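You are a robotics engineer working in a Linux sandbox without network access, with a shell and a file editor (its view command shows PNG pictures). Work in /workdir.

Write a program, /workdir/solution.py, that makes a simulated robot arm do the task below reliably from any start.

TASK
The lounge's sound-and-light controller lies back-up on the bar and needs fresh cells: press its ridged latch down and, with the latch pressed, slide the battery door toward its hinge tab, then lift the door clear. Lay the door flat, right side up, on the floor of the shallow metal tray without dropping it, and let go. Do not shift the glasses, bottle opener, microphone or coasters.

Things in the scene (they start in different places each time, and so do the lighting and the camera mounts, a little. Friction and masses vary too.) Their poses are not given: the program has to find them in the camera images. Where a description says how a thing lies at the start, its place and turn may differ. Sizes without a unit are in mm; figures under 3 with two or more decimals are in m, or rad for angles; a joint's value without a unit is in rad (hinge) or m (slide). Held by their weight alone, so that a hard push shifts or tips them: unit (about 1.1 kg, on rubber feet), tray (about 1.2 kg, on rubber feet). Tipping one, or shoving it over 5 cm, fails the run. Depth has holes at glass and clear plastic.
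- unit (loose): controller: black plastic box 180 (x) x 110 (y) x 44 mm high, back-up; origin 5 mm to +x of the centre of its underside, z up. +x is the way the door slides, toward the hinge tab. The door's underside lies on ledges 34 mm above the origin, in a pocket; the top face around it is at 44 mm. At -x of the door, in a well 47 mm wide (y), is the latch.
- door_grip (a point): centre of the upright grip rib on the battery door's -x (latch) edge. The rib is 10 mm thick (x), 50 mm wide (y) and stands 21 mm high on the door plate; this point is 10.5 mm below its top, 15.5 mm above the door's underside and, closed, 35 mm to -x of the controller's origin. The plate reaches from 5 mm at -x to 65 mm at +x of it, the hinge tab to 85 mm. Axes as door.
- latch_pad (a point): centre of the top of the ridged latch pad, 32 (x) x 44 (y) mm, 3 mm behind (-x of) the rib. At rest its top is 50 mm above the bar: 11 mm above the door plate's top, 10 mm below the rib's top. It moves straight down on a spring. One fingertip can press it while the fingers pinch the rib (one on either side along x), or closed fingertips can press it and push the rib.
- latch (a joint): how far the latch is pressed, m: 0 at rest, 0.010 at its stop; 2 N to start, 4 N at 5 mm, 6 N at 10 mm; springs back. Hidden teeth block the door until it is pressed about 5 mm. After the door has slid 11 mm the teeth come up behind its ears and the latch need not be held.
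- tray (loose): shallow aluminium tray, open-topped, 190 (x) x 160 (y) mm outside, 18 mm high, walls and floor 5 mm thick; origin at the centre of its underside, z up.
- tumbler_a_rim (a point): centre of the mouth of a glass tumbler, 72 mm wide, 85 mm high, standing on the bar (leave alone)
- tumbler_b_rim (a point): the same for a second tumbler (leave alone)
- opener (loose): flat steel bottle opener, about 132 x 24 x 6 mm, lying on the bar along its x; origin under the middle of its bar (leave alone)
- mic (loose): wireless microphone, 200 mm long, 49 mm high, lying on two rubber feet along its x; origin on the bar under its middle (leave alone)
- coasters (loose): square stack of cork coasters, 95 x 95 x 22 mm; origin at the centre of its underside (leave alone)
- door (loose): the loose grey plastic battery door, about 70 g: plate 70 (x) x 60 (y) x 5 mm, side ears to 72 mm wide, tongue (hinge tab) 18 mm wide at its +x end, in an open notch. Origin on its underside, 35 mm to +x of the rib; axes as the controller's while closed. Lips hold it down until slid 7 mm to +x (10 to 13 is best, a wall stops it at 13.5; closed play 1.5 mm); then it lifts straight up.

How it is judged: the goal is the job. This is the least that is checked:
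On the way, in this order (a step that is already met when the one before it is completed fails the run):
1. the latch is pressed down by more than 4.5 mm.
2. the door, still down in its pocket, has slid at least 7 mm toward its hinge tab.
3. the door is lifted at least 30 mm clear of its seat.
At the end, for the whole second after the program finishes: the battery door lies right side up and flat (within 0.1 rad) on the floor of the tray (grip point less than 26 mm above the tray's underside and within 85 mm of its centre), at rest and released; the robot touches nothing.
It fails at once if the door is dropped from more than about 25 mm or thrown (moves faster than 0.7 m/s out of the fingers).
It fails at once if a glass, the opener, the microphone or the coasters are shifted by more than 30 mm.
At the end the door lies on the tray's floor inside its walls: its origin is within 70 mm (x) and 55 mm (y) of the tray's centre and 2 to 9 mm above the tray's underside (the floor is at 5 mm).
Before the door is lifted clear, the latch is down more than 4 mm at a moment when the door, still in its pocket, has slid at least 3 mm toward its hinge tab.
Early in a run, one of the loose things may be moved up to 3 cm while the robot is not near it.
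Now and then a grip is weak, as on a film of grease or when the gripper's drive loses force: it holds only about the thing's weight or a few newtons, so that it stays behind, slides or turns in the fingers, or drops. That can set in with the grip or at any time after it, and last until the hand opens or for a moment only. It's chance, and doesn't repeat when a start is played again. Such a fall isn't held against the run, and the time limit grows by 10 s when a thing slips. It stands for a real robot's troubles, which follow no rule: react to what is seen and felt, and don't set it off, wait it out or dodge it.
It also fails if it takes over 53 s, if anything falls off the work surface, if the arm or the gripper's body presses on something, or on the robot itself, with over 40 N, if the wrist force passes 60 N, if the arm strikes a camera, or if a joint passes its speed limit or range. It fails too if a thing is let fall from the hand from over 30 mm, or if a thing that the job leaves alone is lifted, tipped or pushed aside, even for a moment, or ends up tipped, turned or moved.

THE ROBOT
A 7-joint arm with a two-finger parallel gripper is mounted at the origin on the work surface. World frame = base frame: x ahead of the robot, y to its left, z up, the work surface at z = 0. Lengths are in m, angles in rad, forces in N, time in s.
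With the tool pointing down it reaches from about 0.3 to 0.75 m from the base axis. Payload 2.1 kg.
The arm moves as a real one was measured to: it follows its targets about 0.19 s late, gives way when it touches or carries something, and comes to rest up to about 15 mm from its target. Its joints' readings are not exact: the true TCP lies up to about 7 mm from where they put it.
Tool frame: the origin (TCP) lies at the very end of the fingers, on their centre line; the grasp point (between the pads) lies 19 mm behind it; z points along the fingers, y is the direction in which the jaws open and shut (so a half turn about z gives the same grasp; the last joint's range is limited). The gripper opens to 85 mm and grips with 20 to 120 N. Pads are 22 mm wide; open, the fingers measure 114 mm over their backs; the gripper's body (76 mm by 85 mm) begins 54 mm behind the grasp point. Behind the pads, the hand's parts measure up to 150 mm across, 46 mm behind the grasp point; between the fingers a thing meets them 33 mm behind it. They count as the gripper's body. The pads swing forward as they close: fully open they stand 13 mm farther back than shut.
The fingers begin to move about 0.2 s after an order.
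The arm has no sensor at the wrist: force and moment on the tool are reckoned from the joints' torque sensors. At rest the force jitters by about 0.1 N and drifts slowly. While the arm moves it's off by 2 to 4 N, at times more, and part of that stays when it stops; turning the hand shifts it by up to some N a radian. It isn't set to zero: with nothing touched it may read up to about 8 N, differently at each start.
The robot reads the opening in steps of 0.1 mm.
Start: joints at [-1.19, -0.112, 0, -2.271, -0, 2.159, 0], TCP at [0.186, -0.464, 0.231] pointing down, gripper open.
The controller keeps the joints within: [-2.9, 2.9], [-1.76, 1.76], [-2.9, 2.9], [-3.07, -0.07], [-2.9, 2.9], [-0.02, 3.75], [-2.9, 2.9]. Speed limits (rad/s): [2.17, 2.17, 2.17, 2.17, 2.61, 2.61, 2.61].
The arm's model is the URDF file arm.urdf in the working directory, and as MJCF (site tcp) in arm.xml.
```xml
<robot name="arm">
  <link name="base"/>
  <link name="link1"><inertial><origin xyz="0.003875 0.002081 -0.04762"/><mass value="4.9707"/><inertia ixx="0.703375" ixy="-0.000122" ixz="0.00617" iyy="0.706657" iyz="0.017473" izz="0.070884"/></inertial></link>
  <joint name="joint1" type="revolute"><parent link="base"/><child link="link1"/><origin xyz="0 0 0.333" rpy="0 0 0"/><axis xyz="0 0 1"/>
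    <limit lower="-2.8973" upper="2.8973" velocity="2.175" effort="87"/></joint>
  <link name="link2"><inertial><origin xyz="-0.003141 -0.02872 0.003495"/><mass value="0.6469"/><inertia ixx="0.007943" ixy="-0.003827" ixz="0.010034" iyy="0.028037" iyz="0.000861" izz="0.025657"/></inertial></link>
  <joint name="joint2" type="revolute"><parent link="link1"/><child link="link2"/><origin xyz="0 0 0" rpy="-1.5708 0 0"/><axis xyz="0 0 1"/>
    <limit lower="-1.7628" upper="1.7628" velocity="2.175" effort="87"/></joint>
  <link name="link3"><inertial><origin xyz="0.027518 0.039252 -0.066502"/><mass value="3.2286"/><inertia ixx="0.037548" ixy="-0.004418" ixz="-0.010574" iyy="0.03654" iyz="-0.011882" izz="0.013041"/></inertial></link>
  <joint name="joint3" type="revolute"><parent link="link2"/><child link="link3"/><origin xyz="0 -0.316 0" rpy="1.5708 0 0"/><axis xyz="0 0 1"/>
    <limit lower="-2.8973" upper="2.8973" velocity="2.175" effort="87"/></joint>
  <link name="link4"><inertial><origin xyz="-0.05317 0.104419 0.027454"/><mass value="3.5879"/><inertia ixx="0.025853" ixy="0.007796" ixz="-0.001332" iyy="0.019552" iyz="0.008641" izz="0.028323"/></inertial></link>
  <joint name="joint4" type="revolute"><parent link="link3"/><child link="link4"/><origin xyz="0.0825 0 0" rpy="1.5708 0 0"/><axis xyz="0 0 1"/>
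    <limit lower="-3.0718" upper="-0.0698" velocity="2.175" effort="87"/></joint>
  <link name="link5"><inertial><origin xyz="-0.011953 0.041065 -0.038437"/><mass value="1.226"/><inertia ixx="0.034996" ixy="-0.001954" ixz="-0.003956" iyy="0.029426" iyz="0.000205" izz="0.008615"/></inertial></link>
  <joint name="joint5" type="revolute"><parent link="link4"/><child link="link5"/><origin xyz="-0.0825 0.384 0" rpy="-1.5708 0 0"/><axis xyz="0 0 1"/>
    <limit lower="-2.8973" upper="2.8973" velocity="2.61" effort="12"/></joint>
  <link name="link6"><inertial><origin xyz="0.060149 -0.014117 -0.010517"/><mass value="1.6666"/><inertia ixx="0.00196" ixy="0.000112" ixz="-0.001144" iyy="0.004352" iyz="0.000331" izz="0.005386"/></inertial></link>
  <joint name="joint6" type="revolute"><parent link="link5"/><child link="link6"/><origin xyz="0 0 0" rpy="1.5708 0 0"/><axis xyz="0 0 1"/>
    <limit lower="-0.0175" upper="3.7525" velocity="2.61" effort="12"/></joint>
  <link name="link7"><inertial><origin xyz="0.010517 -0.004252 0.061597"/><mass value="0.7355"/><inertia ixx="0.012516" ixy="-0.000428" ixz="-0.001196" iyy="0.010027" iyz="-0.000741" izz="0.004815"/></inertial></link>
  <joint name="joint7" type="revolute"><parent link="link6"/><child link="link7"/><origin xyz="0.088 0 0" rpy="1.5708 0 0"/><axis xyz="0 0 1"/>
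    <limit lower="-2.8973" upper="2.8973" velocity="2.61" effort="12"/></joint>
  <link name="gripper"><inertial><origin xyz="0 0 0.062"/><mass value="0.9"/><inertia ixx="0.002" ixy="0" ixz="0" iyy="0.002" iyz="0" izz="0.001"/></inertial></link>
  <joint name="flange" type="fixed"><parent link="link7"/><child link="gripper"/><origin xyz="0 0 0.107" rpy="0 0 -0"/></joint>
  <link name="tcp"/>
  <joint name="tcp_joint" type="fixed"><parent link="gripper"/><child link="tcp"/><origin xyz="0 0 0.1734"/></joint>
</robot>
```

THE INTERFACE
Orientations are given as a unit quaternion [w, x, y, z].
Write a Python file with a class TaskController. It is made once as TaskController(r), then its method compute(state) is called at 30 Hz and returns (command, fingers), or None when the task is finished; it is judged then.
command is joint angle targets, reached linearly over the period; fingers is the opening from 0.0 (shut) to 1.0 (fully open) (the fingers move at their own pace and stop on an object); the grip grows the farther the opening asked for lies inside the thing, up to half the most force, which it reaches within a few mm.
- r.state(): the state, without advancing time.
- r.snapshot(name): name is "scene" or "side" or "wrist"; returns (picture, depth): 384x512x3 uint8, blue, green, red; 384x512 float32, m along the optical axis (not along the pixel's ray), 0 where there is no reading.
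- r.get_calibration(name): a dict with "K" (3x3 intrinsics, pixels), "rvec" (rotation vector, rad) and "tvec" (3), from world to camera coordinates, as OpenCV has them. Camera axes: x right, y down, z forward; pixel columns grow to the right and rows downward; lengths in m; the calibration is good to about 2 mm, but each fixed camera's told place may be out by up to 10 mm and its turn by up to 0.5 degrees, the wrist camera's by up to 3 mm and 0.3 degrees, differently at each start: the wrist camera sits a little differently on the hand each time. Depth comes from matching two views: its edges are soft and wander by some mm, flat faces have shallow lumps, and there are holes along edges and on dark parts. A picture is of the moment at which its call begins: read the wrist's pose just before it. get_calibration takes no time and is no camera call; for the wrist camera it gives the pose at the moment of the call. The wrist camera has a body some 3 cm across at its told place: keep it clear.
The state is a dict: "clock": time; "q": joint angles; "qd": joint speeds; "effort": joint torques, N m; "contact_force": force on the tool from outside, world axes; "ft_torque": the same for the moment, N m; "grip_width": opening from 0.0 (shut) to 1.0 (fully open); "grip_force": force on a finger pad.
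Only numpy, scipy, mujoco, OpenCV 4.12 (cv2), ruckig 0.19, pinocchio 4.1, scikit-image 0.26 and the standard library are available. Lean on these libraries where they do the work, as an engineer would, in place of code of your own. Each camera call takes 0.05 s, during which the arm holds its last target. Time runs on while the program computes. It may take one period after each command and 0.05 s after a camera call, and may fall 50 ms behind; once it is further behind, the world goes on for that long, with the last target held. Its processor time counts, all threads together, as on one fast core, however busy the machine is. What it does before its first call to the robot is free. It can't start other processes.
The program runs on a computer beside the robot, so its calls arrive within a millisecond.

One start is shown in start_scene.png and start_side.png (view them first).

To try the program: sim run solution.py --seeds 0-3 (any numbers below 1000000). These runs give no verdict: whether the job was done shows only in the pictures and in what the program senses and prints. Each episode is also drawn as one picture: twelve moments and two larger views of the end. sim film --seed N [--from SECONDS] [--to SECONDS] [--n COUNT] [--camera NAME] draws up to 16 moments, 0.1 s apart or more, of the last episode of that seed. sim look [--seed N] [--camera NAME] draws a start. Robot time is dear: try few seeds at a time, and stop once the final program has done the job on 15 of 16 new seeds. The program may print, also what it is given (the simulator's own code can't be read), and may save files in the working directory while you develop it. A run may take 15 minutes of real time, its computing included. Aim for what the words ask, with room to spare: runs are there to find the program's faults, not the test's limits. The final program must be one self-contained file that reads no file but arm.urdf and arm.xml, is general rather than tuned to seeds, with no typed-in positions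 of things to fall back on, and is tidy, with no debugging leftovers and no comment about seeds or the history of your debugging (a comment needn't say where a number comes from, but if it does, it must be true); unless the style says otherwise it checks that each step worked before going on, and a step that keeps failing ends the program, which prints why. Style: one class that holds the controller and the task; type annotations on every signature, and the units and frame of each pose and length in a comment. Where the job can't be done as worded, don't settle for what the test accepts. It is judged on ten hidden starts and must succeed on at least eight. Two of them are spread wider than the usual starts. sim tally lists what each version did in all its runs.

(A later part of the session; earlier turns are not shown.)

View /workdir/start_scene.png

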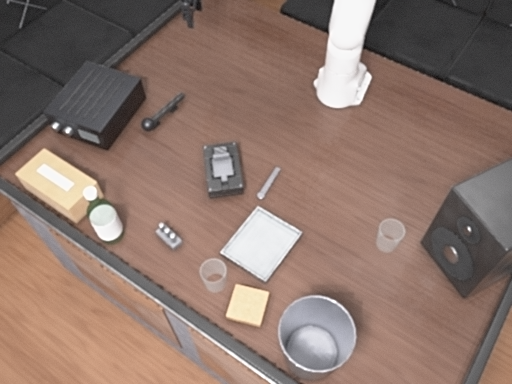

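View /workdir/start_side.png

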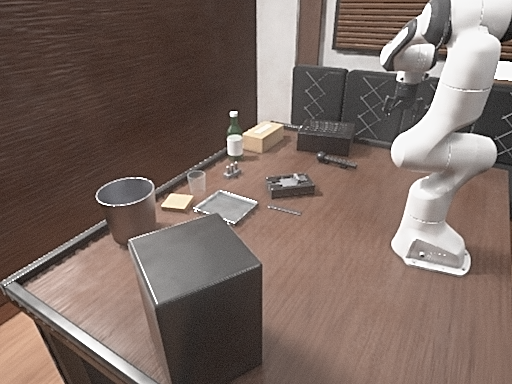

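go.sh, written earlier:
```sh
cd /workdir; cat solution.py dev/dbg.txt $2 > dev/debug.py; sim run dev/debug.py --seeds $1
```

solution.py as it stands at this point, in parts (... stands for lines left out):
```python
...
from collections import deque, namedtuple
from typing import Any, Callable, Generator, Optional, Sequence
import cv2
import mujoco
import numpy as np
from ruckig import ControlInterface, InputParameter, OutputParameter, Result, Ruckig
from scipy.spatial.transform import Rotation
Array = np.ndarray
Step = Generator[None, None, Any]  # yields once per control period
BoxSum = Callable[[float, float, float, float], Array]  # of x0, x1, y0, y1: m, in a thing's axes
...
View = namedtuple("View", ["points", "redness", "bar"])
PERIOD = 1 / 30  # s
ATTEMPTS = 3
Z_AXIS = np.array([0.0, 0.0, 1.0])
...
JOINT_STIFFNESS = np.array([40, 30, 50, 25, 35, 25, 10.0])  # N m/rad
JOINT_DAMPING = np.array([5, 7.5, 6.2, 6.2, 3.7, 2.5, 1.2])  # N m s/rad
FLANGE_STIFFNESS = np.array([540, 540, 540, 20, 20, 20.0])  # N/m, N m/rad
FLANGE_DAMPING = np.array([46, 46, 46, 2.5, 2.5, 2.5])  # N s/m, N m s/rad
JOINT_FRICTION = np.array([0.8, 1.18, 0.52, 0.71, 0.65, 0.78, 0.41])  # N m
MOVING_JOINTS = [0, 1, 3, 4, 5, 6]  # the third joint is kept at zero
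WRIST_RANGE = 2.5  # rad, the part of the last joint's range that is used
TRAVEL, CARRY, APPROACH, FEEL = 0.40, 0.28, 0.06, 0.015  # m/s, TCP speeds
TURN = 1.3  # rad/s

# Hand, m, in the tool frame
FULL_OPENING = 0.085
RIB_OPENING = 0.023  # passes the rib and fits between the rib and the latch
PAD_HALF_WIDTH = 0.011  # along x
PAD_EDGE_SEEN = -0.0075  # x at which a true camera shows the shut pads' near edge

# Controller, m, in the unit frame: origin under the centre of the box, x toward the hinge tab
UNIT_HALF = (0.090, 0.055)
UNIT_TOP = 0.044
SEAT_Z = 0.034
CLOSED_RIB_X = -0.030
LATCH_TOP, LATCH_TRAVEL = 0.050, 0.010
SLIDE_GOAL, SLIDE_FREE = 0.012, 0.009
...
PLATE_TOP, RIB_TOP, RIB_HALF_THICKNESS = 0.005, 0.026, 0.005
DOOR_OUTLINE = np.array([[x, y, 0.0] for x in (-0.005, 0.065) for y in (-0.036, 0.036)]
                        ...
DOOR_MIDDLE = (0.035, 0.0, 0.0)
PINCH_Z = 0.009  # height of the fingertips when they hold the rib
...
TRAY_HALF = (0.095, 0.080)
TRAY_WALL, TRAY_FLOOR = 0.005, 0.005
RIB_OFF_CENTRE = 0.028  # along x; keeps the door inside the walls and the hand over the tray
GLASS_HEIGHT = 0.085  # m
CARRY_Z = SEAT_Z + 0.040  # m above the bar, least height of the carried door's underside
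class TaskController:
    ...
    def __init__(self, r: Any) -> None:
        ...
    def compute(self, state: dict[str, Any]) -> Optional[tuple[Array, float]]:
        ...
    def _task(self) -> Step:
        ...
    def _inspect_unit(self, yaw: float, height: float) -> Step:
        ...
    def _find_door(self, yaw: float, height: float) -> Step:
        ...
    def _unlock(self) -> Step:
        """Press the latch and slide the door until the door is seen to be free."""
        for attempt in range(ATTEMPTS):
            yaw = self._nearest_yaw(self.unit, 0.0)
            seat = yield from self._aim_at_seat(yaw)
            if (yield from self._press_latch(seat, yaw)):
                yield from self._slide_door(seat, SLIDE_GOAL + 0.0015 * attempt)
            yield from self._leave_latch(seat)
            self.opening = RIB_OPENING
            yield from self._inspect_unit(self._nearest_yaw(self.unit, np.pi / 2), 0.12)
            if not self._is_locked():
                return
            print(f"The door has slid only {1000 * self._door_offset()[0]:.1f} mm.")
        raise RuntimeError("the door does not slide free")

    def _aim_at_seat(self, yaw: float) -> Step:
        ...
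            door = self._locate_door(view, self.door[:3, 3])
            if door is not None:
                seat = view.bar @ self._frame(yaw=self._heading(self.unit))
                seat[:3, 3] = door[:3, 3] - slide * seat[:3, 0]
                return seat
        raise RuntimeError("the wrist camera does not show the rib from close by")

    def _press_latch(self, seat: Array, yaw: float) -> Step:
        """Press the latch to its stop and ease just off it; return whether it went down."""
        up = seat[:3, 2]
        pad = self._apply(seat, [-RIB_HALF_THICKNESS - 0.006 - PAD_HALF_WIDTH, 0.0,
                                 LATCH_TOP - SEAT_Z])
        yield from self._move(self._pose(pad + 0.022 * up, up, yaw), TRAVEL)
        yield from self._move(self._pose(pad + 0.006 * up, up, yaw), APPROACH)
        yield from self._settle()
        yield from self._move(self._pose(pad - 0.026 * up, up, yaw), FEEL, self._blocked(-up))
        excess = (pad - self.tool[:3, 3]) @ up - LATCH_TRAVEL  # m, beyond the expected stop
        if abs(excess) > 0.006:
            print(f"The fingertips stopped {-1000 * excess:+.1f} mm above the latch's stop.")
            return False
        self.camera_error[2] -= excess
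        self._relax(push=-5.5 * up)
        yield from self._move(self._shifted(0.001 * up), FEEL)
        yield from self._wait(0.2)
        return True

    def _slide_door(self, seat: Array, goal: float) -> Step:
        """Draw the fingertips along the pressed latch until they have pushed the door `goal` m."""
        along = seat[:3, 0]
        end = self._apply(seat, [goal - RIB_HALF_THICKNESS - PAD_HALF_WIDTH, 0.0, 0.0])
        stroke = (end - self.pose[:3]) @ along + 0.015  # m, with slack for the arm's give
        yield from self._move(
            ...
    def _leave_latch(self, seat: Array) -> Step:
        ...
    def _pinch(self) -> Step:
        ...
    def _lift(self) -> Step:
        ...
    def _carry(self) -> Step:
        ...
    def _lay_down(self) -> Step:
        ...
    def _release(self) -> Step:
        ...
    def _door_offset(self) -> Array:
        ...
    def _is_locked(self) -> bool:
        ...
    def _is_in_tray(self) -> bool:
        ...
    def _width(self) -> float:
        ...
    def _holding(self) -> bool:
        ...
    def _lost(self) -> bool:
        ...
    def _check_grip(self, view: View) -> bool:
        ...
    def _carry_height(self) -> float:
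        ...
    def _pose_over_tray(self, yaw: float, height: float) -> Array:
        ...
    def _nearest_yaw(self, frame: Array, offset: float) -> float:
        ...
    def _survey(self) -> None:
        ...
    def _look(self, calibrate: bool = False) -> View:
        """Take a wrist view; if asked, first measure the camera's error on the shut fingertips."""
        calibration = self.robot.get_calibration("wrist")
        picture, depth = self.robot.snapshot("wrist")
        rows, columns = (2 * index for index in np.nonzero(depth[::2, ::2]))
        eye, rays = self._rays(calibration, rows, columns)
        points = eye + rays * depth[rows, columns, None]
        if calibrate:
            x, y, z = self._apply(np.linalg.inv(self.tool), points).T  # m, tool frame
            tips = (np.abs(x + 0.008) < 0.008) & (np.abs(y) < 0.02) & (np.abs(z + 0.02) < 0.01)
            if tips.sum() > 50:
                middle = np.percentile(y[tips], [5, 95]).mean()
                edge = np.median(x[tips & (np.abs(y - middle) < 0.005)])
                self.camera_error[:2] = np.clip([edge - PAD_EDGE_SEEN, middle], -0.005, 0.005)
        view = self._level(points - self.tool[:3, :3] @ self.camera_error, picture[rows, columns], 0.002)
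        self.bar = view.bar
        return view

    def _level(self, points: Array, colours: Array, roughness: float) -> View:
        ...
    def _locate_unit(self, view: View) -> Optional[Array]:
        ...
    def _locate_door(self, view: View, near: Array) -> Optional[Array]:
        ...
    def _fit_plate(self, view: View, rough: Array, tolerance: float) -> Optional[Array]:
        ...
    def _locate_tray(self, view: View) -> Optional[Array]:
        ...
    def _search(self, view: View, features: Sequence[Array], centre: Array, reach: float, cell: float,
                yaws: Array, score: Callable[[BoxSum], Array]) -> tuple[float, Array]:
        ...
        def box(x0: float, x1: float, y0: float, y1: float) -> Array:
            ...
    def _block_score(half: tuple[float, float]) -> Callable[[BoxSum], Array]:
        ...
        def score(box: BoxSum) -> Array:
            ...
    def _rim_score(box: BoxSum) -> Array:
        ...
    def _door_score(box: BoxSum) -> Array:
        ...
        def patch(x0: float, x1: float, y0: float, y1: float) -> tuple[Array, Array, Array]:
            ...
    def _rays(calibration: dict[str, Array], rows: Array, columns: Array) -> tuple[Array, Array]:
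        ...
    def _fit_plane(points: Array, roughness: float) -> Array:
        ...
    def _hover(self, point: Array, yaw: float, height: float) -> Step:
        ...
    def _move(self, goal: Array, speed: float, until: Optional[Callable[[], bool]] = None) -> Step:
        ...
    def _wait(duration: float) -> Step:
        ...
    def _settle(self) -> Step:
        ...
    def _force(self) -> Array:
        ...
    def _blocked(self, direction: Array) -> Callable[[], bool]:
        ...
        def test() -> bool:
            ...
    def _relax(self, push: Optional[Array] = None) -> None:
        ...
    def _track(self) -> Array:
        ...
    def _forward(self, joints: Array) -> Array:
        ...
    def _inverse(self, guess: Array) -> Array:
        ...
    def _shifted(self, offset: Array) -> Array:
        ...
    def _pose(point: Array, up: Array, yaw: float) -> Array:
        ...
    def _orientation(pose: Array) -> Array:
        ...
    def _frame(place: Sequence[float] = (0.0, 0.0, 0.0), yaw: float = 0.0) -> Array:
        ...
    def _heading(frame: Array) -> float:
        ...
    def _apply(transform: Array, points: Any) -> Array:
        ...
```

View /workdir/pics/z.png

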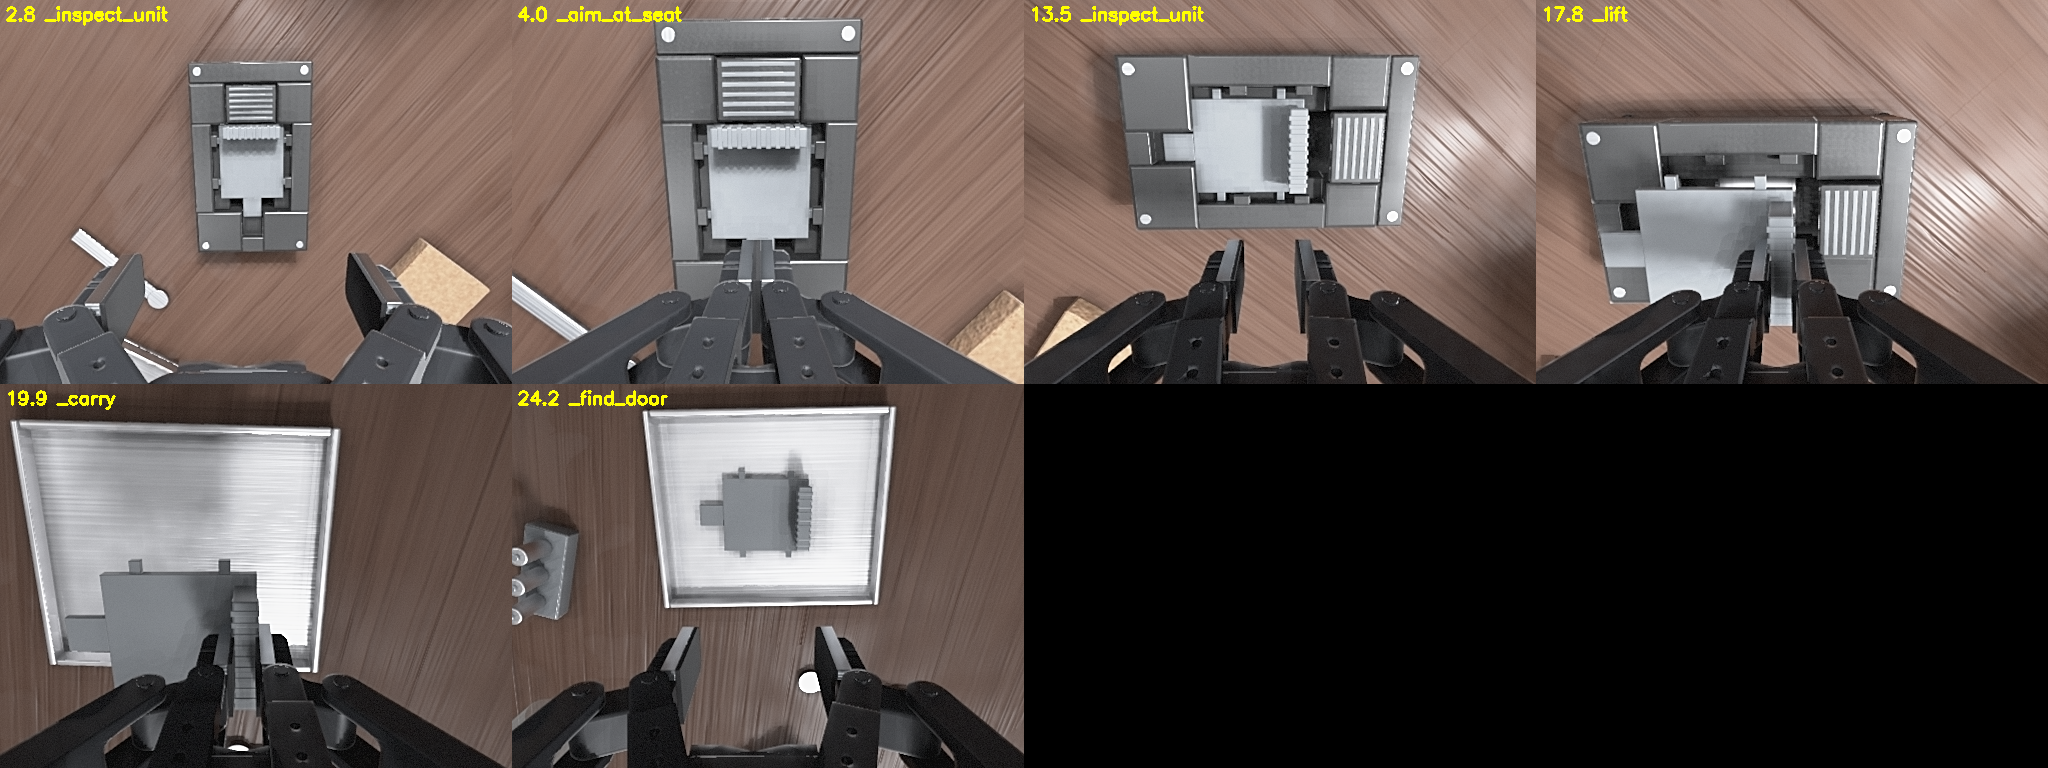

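```bash
cd /workdir; sim film --seed 0 --from 8.2 --to 10.6 --n 9 --camera wrist
```

```text
picture: /workdir/pics/part_0_0.png
```

View /workdir/pics/part_0_0.png

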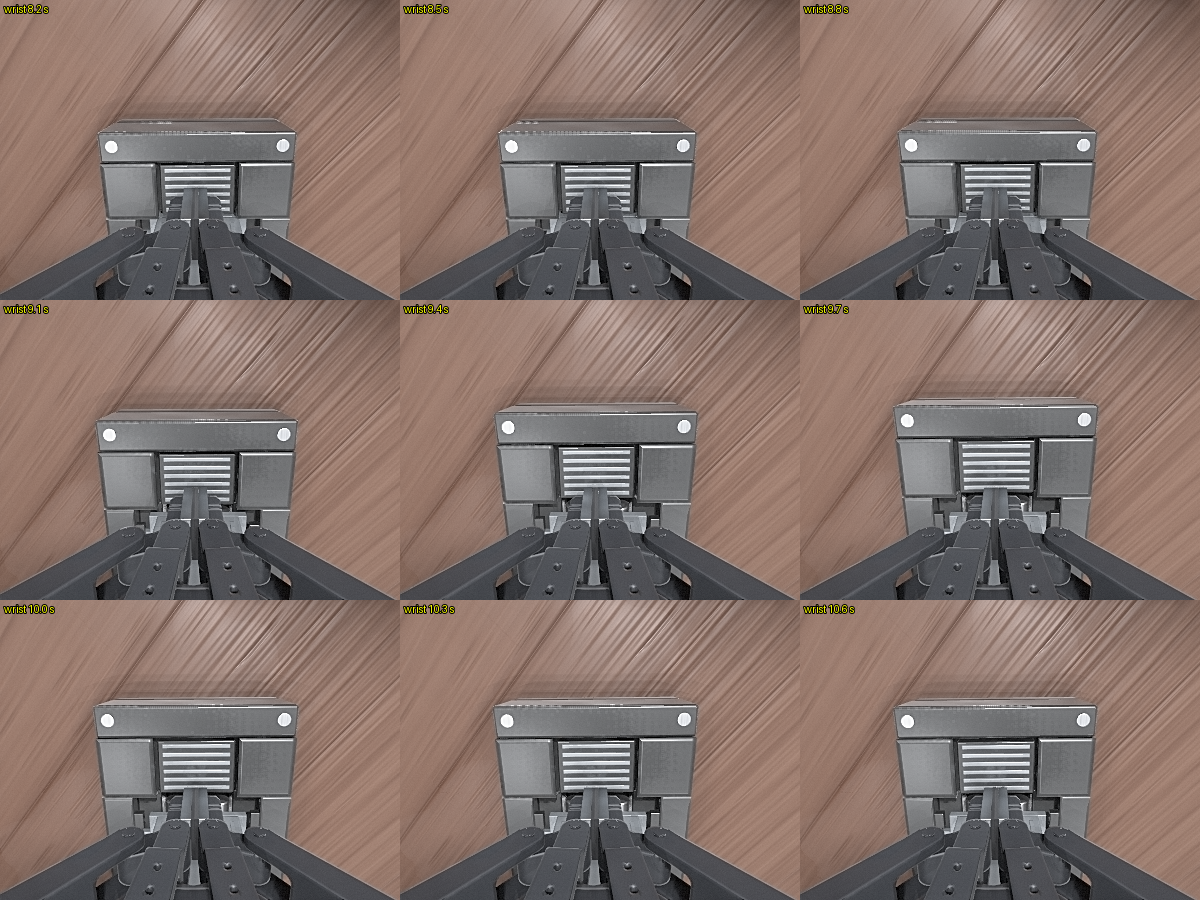

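```bash
cd /workdir; python - <<'E'
s=open('solution.py').read()
s=s.replace("PAD_EDGE_SEEN = -0.0075  # x at which a true camera shows the shut pads' near edge\n","")
s=s.replace("np.clip([edge - PAD_EDGE_SEEN, middle], -0.005, 0.005)","np.clip([edge + PAD_HALF_WIDTH, middle], -0.008, 0.008)")
s=s.replace("""        self._relax(push=-5.5 * up)
        yield from self._move(self._shifted(0.001 * up), FEEL)""","""        self._relax(push=-5.0 * up)
        yield from self._move(self._shifted(0.0025 * up), FEEL)""")
open('solution.py','w').write(s)
E
echo "SLIDE_GOAL=0.017" > dev/over.txt; bash dev/go.sh 3-7 dev/over.txt
cat > dev/v4.py <<'E'
import sys,pickle,numpy as np,glob,os
np.set_printoptions(precision=1,suppress=True,linewidth=220)
for f in sorted(glob.glob('data/r_*'),key=os.path.getmtime)[-int(sys.argv[1]):]:
    log,sh=pickle.load(open(f,'rb'));k=[i for i,l in enumerate(log) if l['tag']=='_slide_door'];L=log[k[0]:k[-1]+9:3];U=np.linalg.inv(L[0]['unit'])
    zs=min((U@l['tool'])[2,3] for l in log if l['tag']=='_press_latch')
    P=np.array([(U@l['tool'])[:3,3] for l in L])*1000;F=np.array([U[:3,:3]@l['F'] for l in L]);print(f);print('x ',P[:,0]-P[0,0]);print('Fx',F[:,0]);print('Fz',F[:,2]);print('z ',P[:,2]-zs*1000)
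E
python dev/v4.py 5
```

```text
seed 3: ran (26.16 s, 0.14 s of it while the program computed)
  peaks (forces smoothed over 0.04 s; joint_speed as a share of its limit): {'wrist_N': 12.92, 'joint_speed': 0.49}
  printed:
    id 541_-242 [ 541.3 -242.3    0.     5.     0.     0. ] [522.3 183.9   0.  170.    0.    0. ]
    2.1 _inspect_unit  unit [ 542.6 -249.3    5.7    9.1   -0.2    1.4] off [0.1 0.4 0.7] [0.788, -0.004]
    3.4 _aim_at_seat  cam [ 1.6 -0.1  0. ] [-0.008]
    7.9 _press_latch True cam [ 1.6 -0.1 -2.6] F [0.3 0.4 5.1] 
    10.4 _slide_door   F [-6.9 -1.9  4.5] 
    11.6 _leave_latch   
    13.6 _inspect_unit  unit [ 547.1 -244.5    1.7    8.9    0.     1.3] off [13.6 -0.4  0.2] [0.705, -0.003]
    17.0 _pinch True  grip [ -0.7   0.    9.8 -90.    0.1  -0.1] w 8.4 f 62 
    18.3 _lift True  grip [ -0.7  -0.    9.4 -90.    0.4   0.2] w 8.4 f 62 
    20.5 _carry True door in tray [ 61.6   1.8  65.  180.   -0.5  -0.8] tray [555.3 181.2   3.1 170.   -0.8   0.6] grip [ -0.7  -0.    9.4 -90.    0.3   0.1] w 8.4 f 62 [0.417]
    22.6 _lay_down   F [-0.4  0.6  6.3] [ 26.6  -0.7   8.6 180.    0.2   0.1] 
    23.5 _release   
    24.8 _find_door  door in tray [ 24.2  -4.    5.3 179.6  -0.1   0.7] tray [554.2 175.2   2.1 170.   -0.8   1. ] [-0.004, 0.0, 0.641]
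    The door lies in the tray after 24.8 s.
seed 4: ran (25.95 s, 0.13 s of it while the program computed)
  peaks (forces smoothed over 0.04 s; joint_speed as a share of its limit): {'wrist_N': 12.0, 'joint_speed': 0.52}
  printed:
    id 584_99 [584.9  99.    0.  135.    0.    0. ] [ 612.7 -253.4    0.   170.     0.     0. ]
    2.8 _inspect_unit  unit [591.4  91.4   4.1 -42.5  -0.8   1.2] off [-0.1  0.6 -0. ] [0.78, -0.006]
    4.0 _aim_at_seat  cam [0.7 0.1 0. ] [-0.006]
    8.2 _press_latch True cam [0.7 0.1 1. ] F [ 0.2 -0.3  4.2] 
    10.6 _slide_door   F [-5.3  3.7  5.9] 
    11.8 _leave_latch   
    13.9 _inspect_unit  unit [597.6  89.8   4.8 -42.2  -0.9   0.8] off [13.3  0.1 -0.3] [0.698, -0.004]
    16.9 _pinch True  grip [-0.5  0.   8.6 90.  -0.  -0.1] w 8.4 f 62 
    18.1 _lift True  grip [-0.5 -0.   8.8 90.   0.1  0.3] w 8.4 f 62 
    20.1 _carry True door in tray [  55.1   -0.3   78.1 -179.9    0.7    0.5] tray [ 638.8 -261.     4.9  170.    -0.2    1. ] grip [-0.5 -0.   8.9 90.   0.1  0.2] w 8.4 f 62 [0.499]
    22.3 _lay_down   F [-0.8  2.1  5.6] [ 27.3   0.2   4.4 180.    0.1  -0. ] 
    23.3 _release   
    24.5 _find_door  door in tray [ 26.6  -3.1   5.7 179.3  -0.8  -0.1] tray [ 637.7 -266.8    6.2  170.    -0.2    1.2] [-0.006, 0.001, 0.617]
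    The door lies in the tray after 24.5 s.
seed 5: ran (33.93 s, 0.17 s of it while the program computed)
  peaks (forces smoothed over 0.04 s; joint_speed as a share of its limit): {'wrist_N': 13.55, 'joint_speed': 0.47}
  printed:
    id 435_-267 [ 435.7 -267.9    0.   155.     0.     0. ] [524.8 247.    0.  165.    0.    0. ]
    1.9 _inspect_unit  unit [ 438.3 -265.4    2.   -22.2    0.1    1.2] off [-0.7 -1.5  0.6] [0.776, -0.007]
    3.2 _aim_at_seat  cam [-0.4 -0.7  0. ] [-0.008]
    7.3 _press_latch True cam [-0.4 -0.7  0.6] F [-0.5  0.8  2.7] 
    9.8 _slide_door   F [-6.1  3.8  4.9] 
    11.0 _leave_latch   
    13.1 _inspect_unit  unit [ 445.9 -265.5    1.9  -21.3    0.     1.1] off [13.1  0.2  0.3] [0.689, -0.004]
    16.5 _pinch True  grip [ -0.1   0.    9.1 -90.   -0.   -0. ] w 10.0 f 2 
    The door has slipped from the fingers.
    17.7 _lift False  grip [ -0.1   0.    9.1 -90.   -0.   -0. ] w 0.0 f 0 
    18.8 _release   
    19.9 _find_door  door in tray [-38.9 515.2  36.3 173.    0.4  -1.2] tray [524.8 247.    0.  165.    0.    0. ] [-0.003, 0.716, 0.0]
    The door does not lie flat in the tray yet.
    21.0 _find_door  door in tray [-38.8 513.3  36.  173.4   0.3  -1.1] tray [524.8 247.    0.  165.    0.    0. ] [-0.003, 0.711, 0.0]
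    24.5 _pinch True  grip [  0.1   0.    9.5 -90.    0.   -0.1] w 8.4 f 61 
    25.7 _lift True  grip [  0.1   0.    8.7 -90.    0.2  -0.1] w 8.4 f 61 
    28.3 _carry True door in tray [  10.1   16.7   64.4 -179.9   -0.5   -0.8] tray [512.  269.1   3.  165.   -1.    0.5] grip [  0.1   0.    8.8 -90.    0.1  -0.1] w 8.4 f 61 [0.483]
    30.3 _lay_down   F [-0.6 -1.1  5.1] [ 27.6  -1.    5.6 179.9  -0.    0.1] 
    31.3 _release   
    32.5 _find_door  door in tray [ 26.7  -3.4   5.7 178.8  -0.4   0.5] tray [514.1 265.4   2.6 165.   -1.    0.8] [-0.004, 0.0, 0.707]
    The door lies in the tray after 32.5 s.
seed 6: ran (26.12 s, 0.14 s of it while the program computed)
  peaks (forces smoothed over 0.04 s; joint_speed as a share of its limit): {'wrist_N': 14.17, 'joint_speed': 0.52}
  printed:
    id 474_234 [474.8 234.5   0.  165.    0.    0. ] [584.9 -62.6   0.  175.    0.    0. ]
    2.9 _inspect_unit  unit [484.4 231.8   5.7 -12.5  -1.1   0.9] off [-0.3 -0.3  0.2] [0.784, -0.005]
    4.2 _aim_at_seat  cam [ 1.7 -1.1  0. ] [-0.007]
    8.6 _press_latch True cam [ 1.7 -1.1 -2.1] F [-0.7  1.   4.3] 
    11.1 _slide_door   F [-8.3  1.3  4.7] 
    12.3 _leave_latch   
    14.3 _inspect_unit  unit [490.1 234.    4.1 -12.1  -1.    0.5] off [13.4 -0.6  0.1] [0.694, -0.002]
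    17.4 _pinch True  grip [-0.4  0.   8.5 90.  -0.  -0.1] w 8.4 f 61 
    18.6 _lift True  grip [-0.4 -0.   8.5 90.  -0.2  0.3] w 8.4 f 61 
    20.4 _carry True door in tray [  54.4    5.8   76.8 -180.     0.4    0.4] tray [612.  -61.9   4.4 175.   -0.5   0.8] grip [-0.4 -0.   8.5 90.  -0.2  0.3] w 8.4 f 61 [0.467]
    22.5 _lay_down   F [-1.8  0.7  4.7] [ 27.2   0.5   5.  180.    0.1  -0. ] 
    23.5 _release   
    24.7 _find_door  door in tray [  25.1    0.5    5.5 -180.    -0.3   -0. ] tray [611.7 -64.9   4.8 175.   -0.6   1. ] [-0.004, 0.022, 0.664]
    The door lies in the tray after 24.7 s.
seed 7: ran (26.09 s, 0.11 s of it while the program computed)
  peaks (forces smoothed over 0.04 s; joint_speed as a share of its limit): {'wrist_N': 14.17, 'joint_speed': 0.47}
  printed:
    id 415_-245 [ 415.8 -245.8    0.   150.     0.     0. ] [472.5 213.5   0.   10.    0.    0. ]
    1.8 _inspect_unit  unit [ 432.3 -262.8    3.7  -27.8   -0.1    1.3] off [-0.2 -0.   0.4] [0.784, -0.005]
    3.1 _aim_at_seat  cam [1.9 0.9 0. ] [-0.01]
    7.4 _press_latch True cam [ 1.9  0.9 -0.9] F [-0.6  1.2  5.4] 
    10.0 _slide_door   F [-7.7  3.2  5.2] 
    11.2 _leave_latch   
    13.3 _inspect_unit  unit [ 438.1 -260.9    2.   -27.     0.1    1.3] off [12.7  0.8  0.6] [0.698, -0.004]
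    16.7 _pinch True  grip [  0.2   0.    9.3 -90.   -0.   -0.1] w 8.4 f 61 
    17.9 _lift True  grip [  0.2  -0.    8.4 -90.    0.4  -0. ] w 8.4 f 60 
    20.3 _carry True door in tray [-30.7  17.4  64.2  -2.4   0.7   0.5] tray [478.6 199.5   3.4  12.5  -1.    0.6] grip [  0.2  -0.    8.6 -90.    0.4   0.2] w 8.4 f 60 [0.469]
    22.5 _lay_down   F [-1.  -0.1  6. ] [-26.6   0.2   4.8  -0.   -0.2  -0. ] 
    23.4 _release   
    24.7 _find_door  door in tray [-25.8   3.5   5.4  -0.9   0.1  -0.2] tray [480.  193.6   2.2  12.5  -1.    0.9] [-0.003, 0.0, 0.635]
    The door lies in the tray after 24.7 s.
seed 3 drawn, picture: /workdir/pics/film_15_3.png
seed 4 drawn, picture: /workdir/pics/film_15_4.png
seed 5 drawn, picture: /workdir/pics/film_15_5.png
seed 6 drawn, picture: /workdir/pics/film_15_6.png
seed 7 drawn, picture: /workdir/pics/film_15_7.png
5 run
data/r_584_99.pkl
x  [ 0.  -0.   0.   0.1  0.2  0.3  0.4  1.2  3.1  5.4  7.4  8.8 10.  11.3 12.8 14.4 15.9 17.2 17.7 17.8 17.8 18.7 20.9 23.8 26.1 26.7 26.3]
Fx [ 0.5  0.6 -0.  -0.8 -1.6 -2.4 -3.3 -3.6 -3.7 -3.4 -4.1 -4.  -4.2 -4.2 -4.  -3.5 -3.2 -3.3 -4.3 -5.4 -6.6 -6.2 -5.8 -6.  -6.3 -3.5  1.1]
Fz [4.2 4.  4.2 4.3 4.1 4.5 4.4 4.8 4.5 4.7 5.3 5.3 5.5 5.8 5.7 5.5 5.1 5.2 5.3 5.9 5.8 5.7 5.1 6.2 6.  5.5 4.8]
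z  [3.4 3.4 3.4 3.2 2.8 2.5 2.4 2.4 2.4 2.4 2.4 2.4 2.3 2.3 2.3 2.3 2.2 2.2 2.2 2.2 2.2 2.2 2.2 2.1 2.  2.  2. ]
data/r_541_-242.pkl
x  [ 0.  -0.   0.1  0.1  0.2  0.3  0.4  1.1  2.8  5.   7.   8.2  9.1 10.6 12.3 14.  15.6 17.  18.4 19.8 21.  21.  21.  21.4 23.3 26.  27.6 27.1]
Fx [ 0.3  0.4 -0.5 -1.2 -1.9 -3.1 -4.1 -4.2 -4.1 -4.2 -4.3 -4.4 -4.4 -4.7 -5.2 -5.3 -5.3 -4.7 -4.8 -4.7 -6.5 -6.7 -7.4 -6.8 -6.8 -7.1 -4.5  0.6]
Fz [5.2 5.1 5.3 5.1 5.3 5.6 5.4 5.1 5.  5.  4.7 5.1 4.8 4.9 4.9 4.5 4.5 4.7 4.7 4.9 5.8 5.7 5.7 5.1 4.6 4.4 4.1 3.9]
z  [3.5 3.5 3.4 3.1 2.7 2.3 2.  1.9 1.9 2.  1.9 1.8 1.8 1.8 1.8 1.8 1.9 1.9 2.  2.1 2.2 2.2 2.2 2.3 2.2 2.2 2.1 2.4]
data/r_474_234.pkl
x  [ 0.  -0.  -0.   0.   0.1  0.2  0.3  0.9  2.6  5.   7.   8.3  9.4 10.9 12.7 14.4 16.  17.3 18.5 18.9 19.  19.  19.6 21.7 24.6 27.  27.7 27.3]
Fx [-0.8 -0.7 -0.7 -1.3 -2.3 -3.4 -4.8 -4.7 -4.5 -4.2 -4.1 -4.1 -4.4 -4.7 -4.9 -5.1 -5.2 -5.  -5.4 -6.6 -7.5 -8.9 -9.  -8.3 -8.5 -8.2 -5.4  0.7]
Fz [4.3 4.1 4.3 4.5 4.7 4.8 4.9 4.8 4.4 4.2 5.1 5.2 4.7 4.4 4.1 4.4 4.9 4.6 4.6 4.9 5.4 6.  5.3 5.1 4.5 4.9 5.3 4.3]
z  [3.4 3.4 3.3 3.1 2.6 2.1 1.9 1.8 2.  2.1 2.  1.9 1.9 1.9 1.8 1.8 1.8 1.9 1.9 2.  2.  2.  2.1 2.1 1.9 1.8 1.7 1.9]
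data/r_435_-267.pkl
x  [ 0.   0.  -0.   0.1  0.1  0.2  0.3  0.4  1.5  3.4  5.7  7.5  8.7 10.1 11.7 13.4 15.1 16.8 18.3 19.7 19.9 20.  20.3 21.8 24.1 26.5 27.5 27. ]
Fx [-0.8 -0.8 -0.8 -1.5 -2.6 -3.7 -4.7 -5.5 -5.9 -6.  -5.8 -5.4 -5.5 -5.4 -5.2 -5.7 -5.5 -5.6 -5.6 -5.3 -6.5 -7.5 -7.8 -7.4 -7.1 -7.1 -4.4  0.4]
Fz [2.7 2.6 2.8 2.8 3.  3.1 3.3 3.3 3.6 3.7 3.4 3.6 3.8 3.7 3.7 3.9 3.5 3.5 3.7 4.1 4.7 5.4 5.1 5.  5.2 5.  4.7 3.7]
z  [3.4 3.4 3.3 2.8 2.1 1.7 1.5 1.3 1.2 1.3 1.5 1.4 1.3 1.3 1.4 1.5 1.6 1.8 1.9 1.9 1.9 1.9 2.  2.  1.9 1.9 1.8 2. ]
data/r_415_-245.pkl
x  [ 0.   0.   0.   0.1  0.1  0.2  0.3  0.4  0.5  1.7  4.1  6.6  8.1  9.3 10.7 12.4 14.2 16.  17.7 19.3 20.  20.  20.1 20.1 20.9 23.3 26.  27.9 27.3]
Fx [ -1.1  -1.   -1.1  -1.7  -2.7  -3.5  -4.7  -5.2  -6.1  -5.9  -4.7  -5.1  -5.1  -5.4  -5.1  -5.2  -5.3  -5.6  -5.7  -5.7  -7.1  -7.9  -9.1 -10.3  -9.5  -8.6  -9.4  -8.   -0.1]
Fz [5.4 5.4 5.7 6.  6.2 6.3 6.5 6.3 6.  5.6 5.6 5.4 6.  6.  5.4 4.6 4.5 4.3 4.1 3.9 4.5 4.9 5.1 6.  4.9 4.8 7.4 6.1 4.1]
z  [3.3 3.3 3.2 2.7 2.1 1.7 1.4 1.2 0.8 0.8 1.1 1.3 1.2 0.9 1.  1.1 1.3 1.4 1.5 1.6 1.7 1.7 1.7 1.8 1.8 1.9 1.7 1.6 1.4]
```

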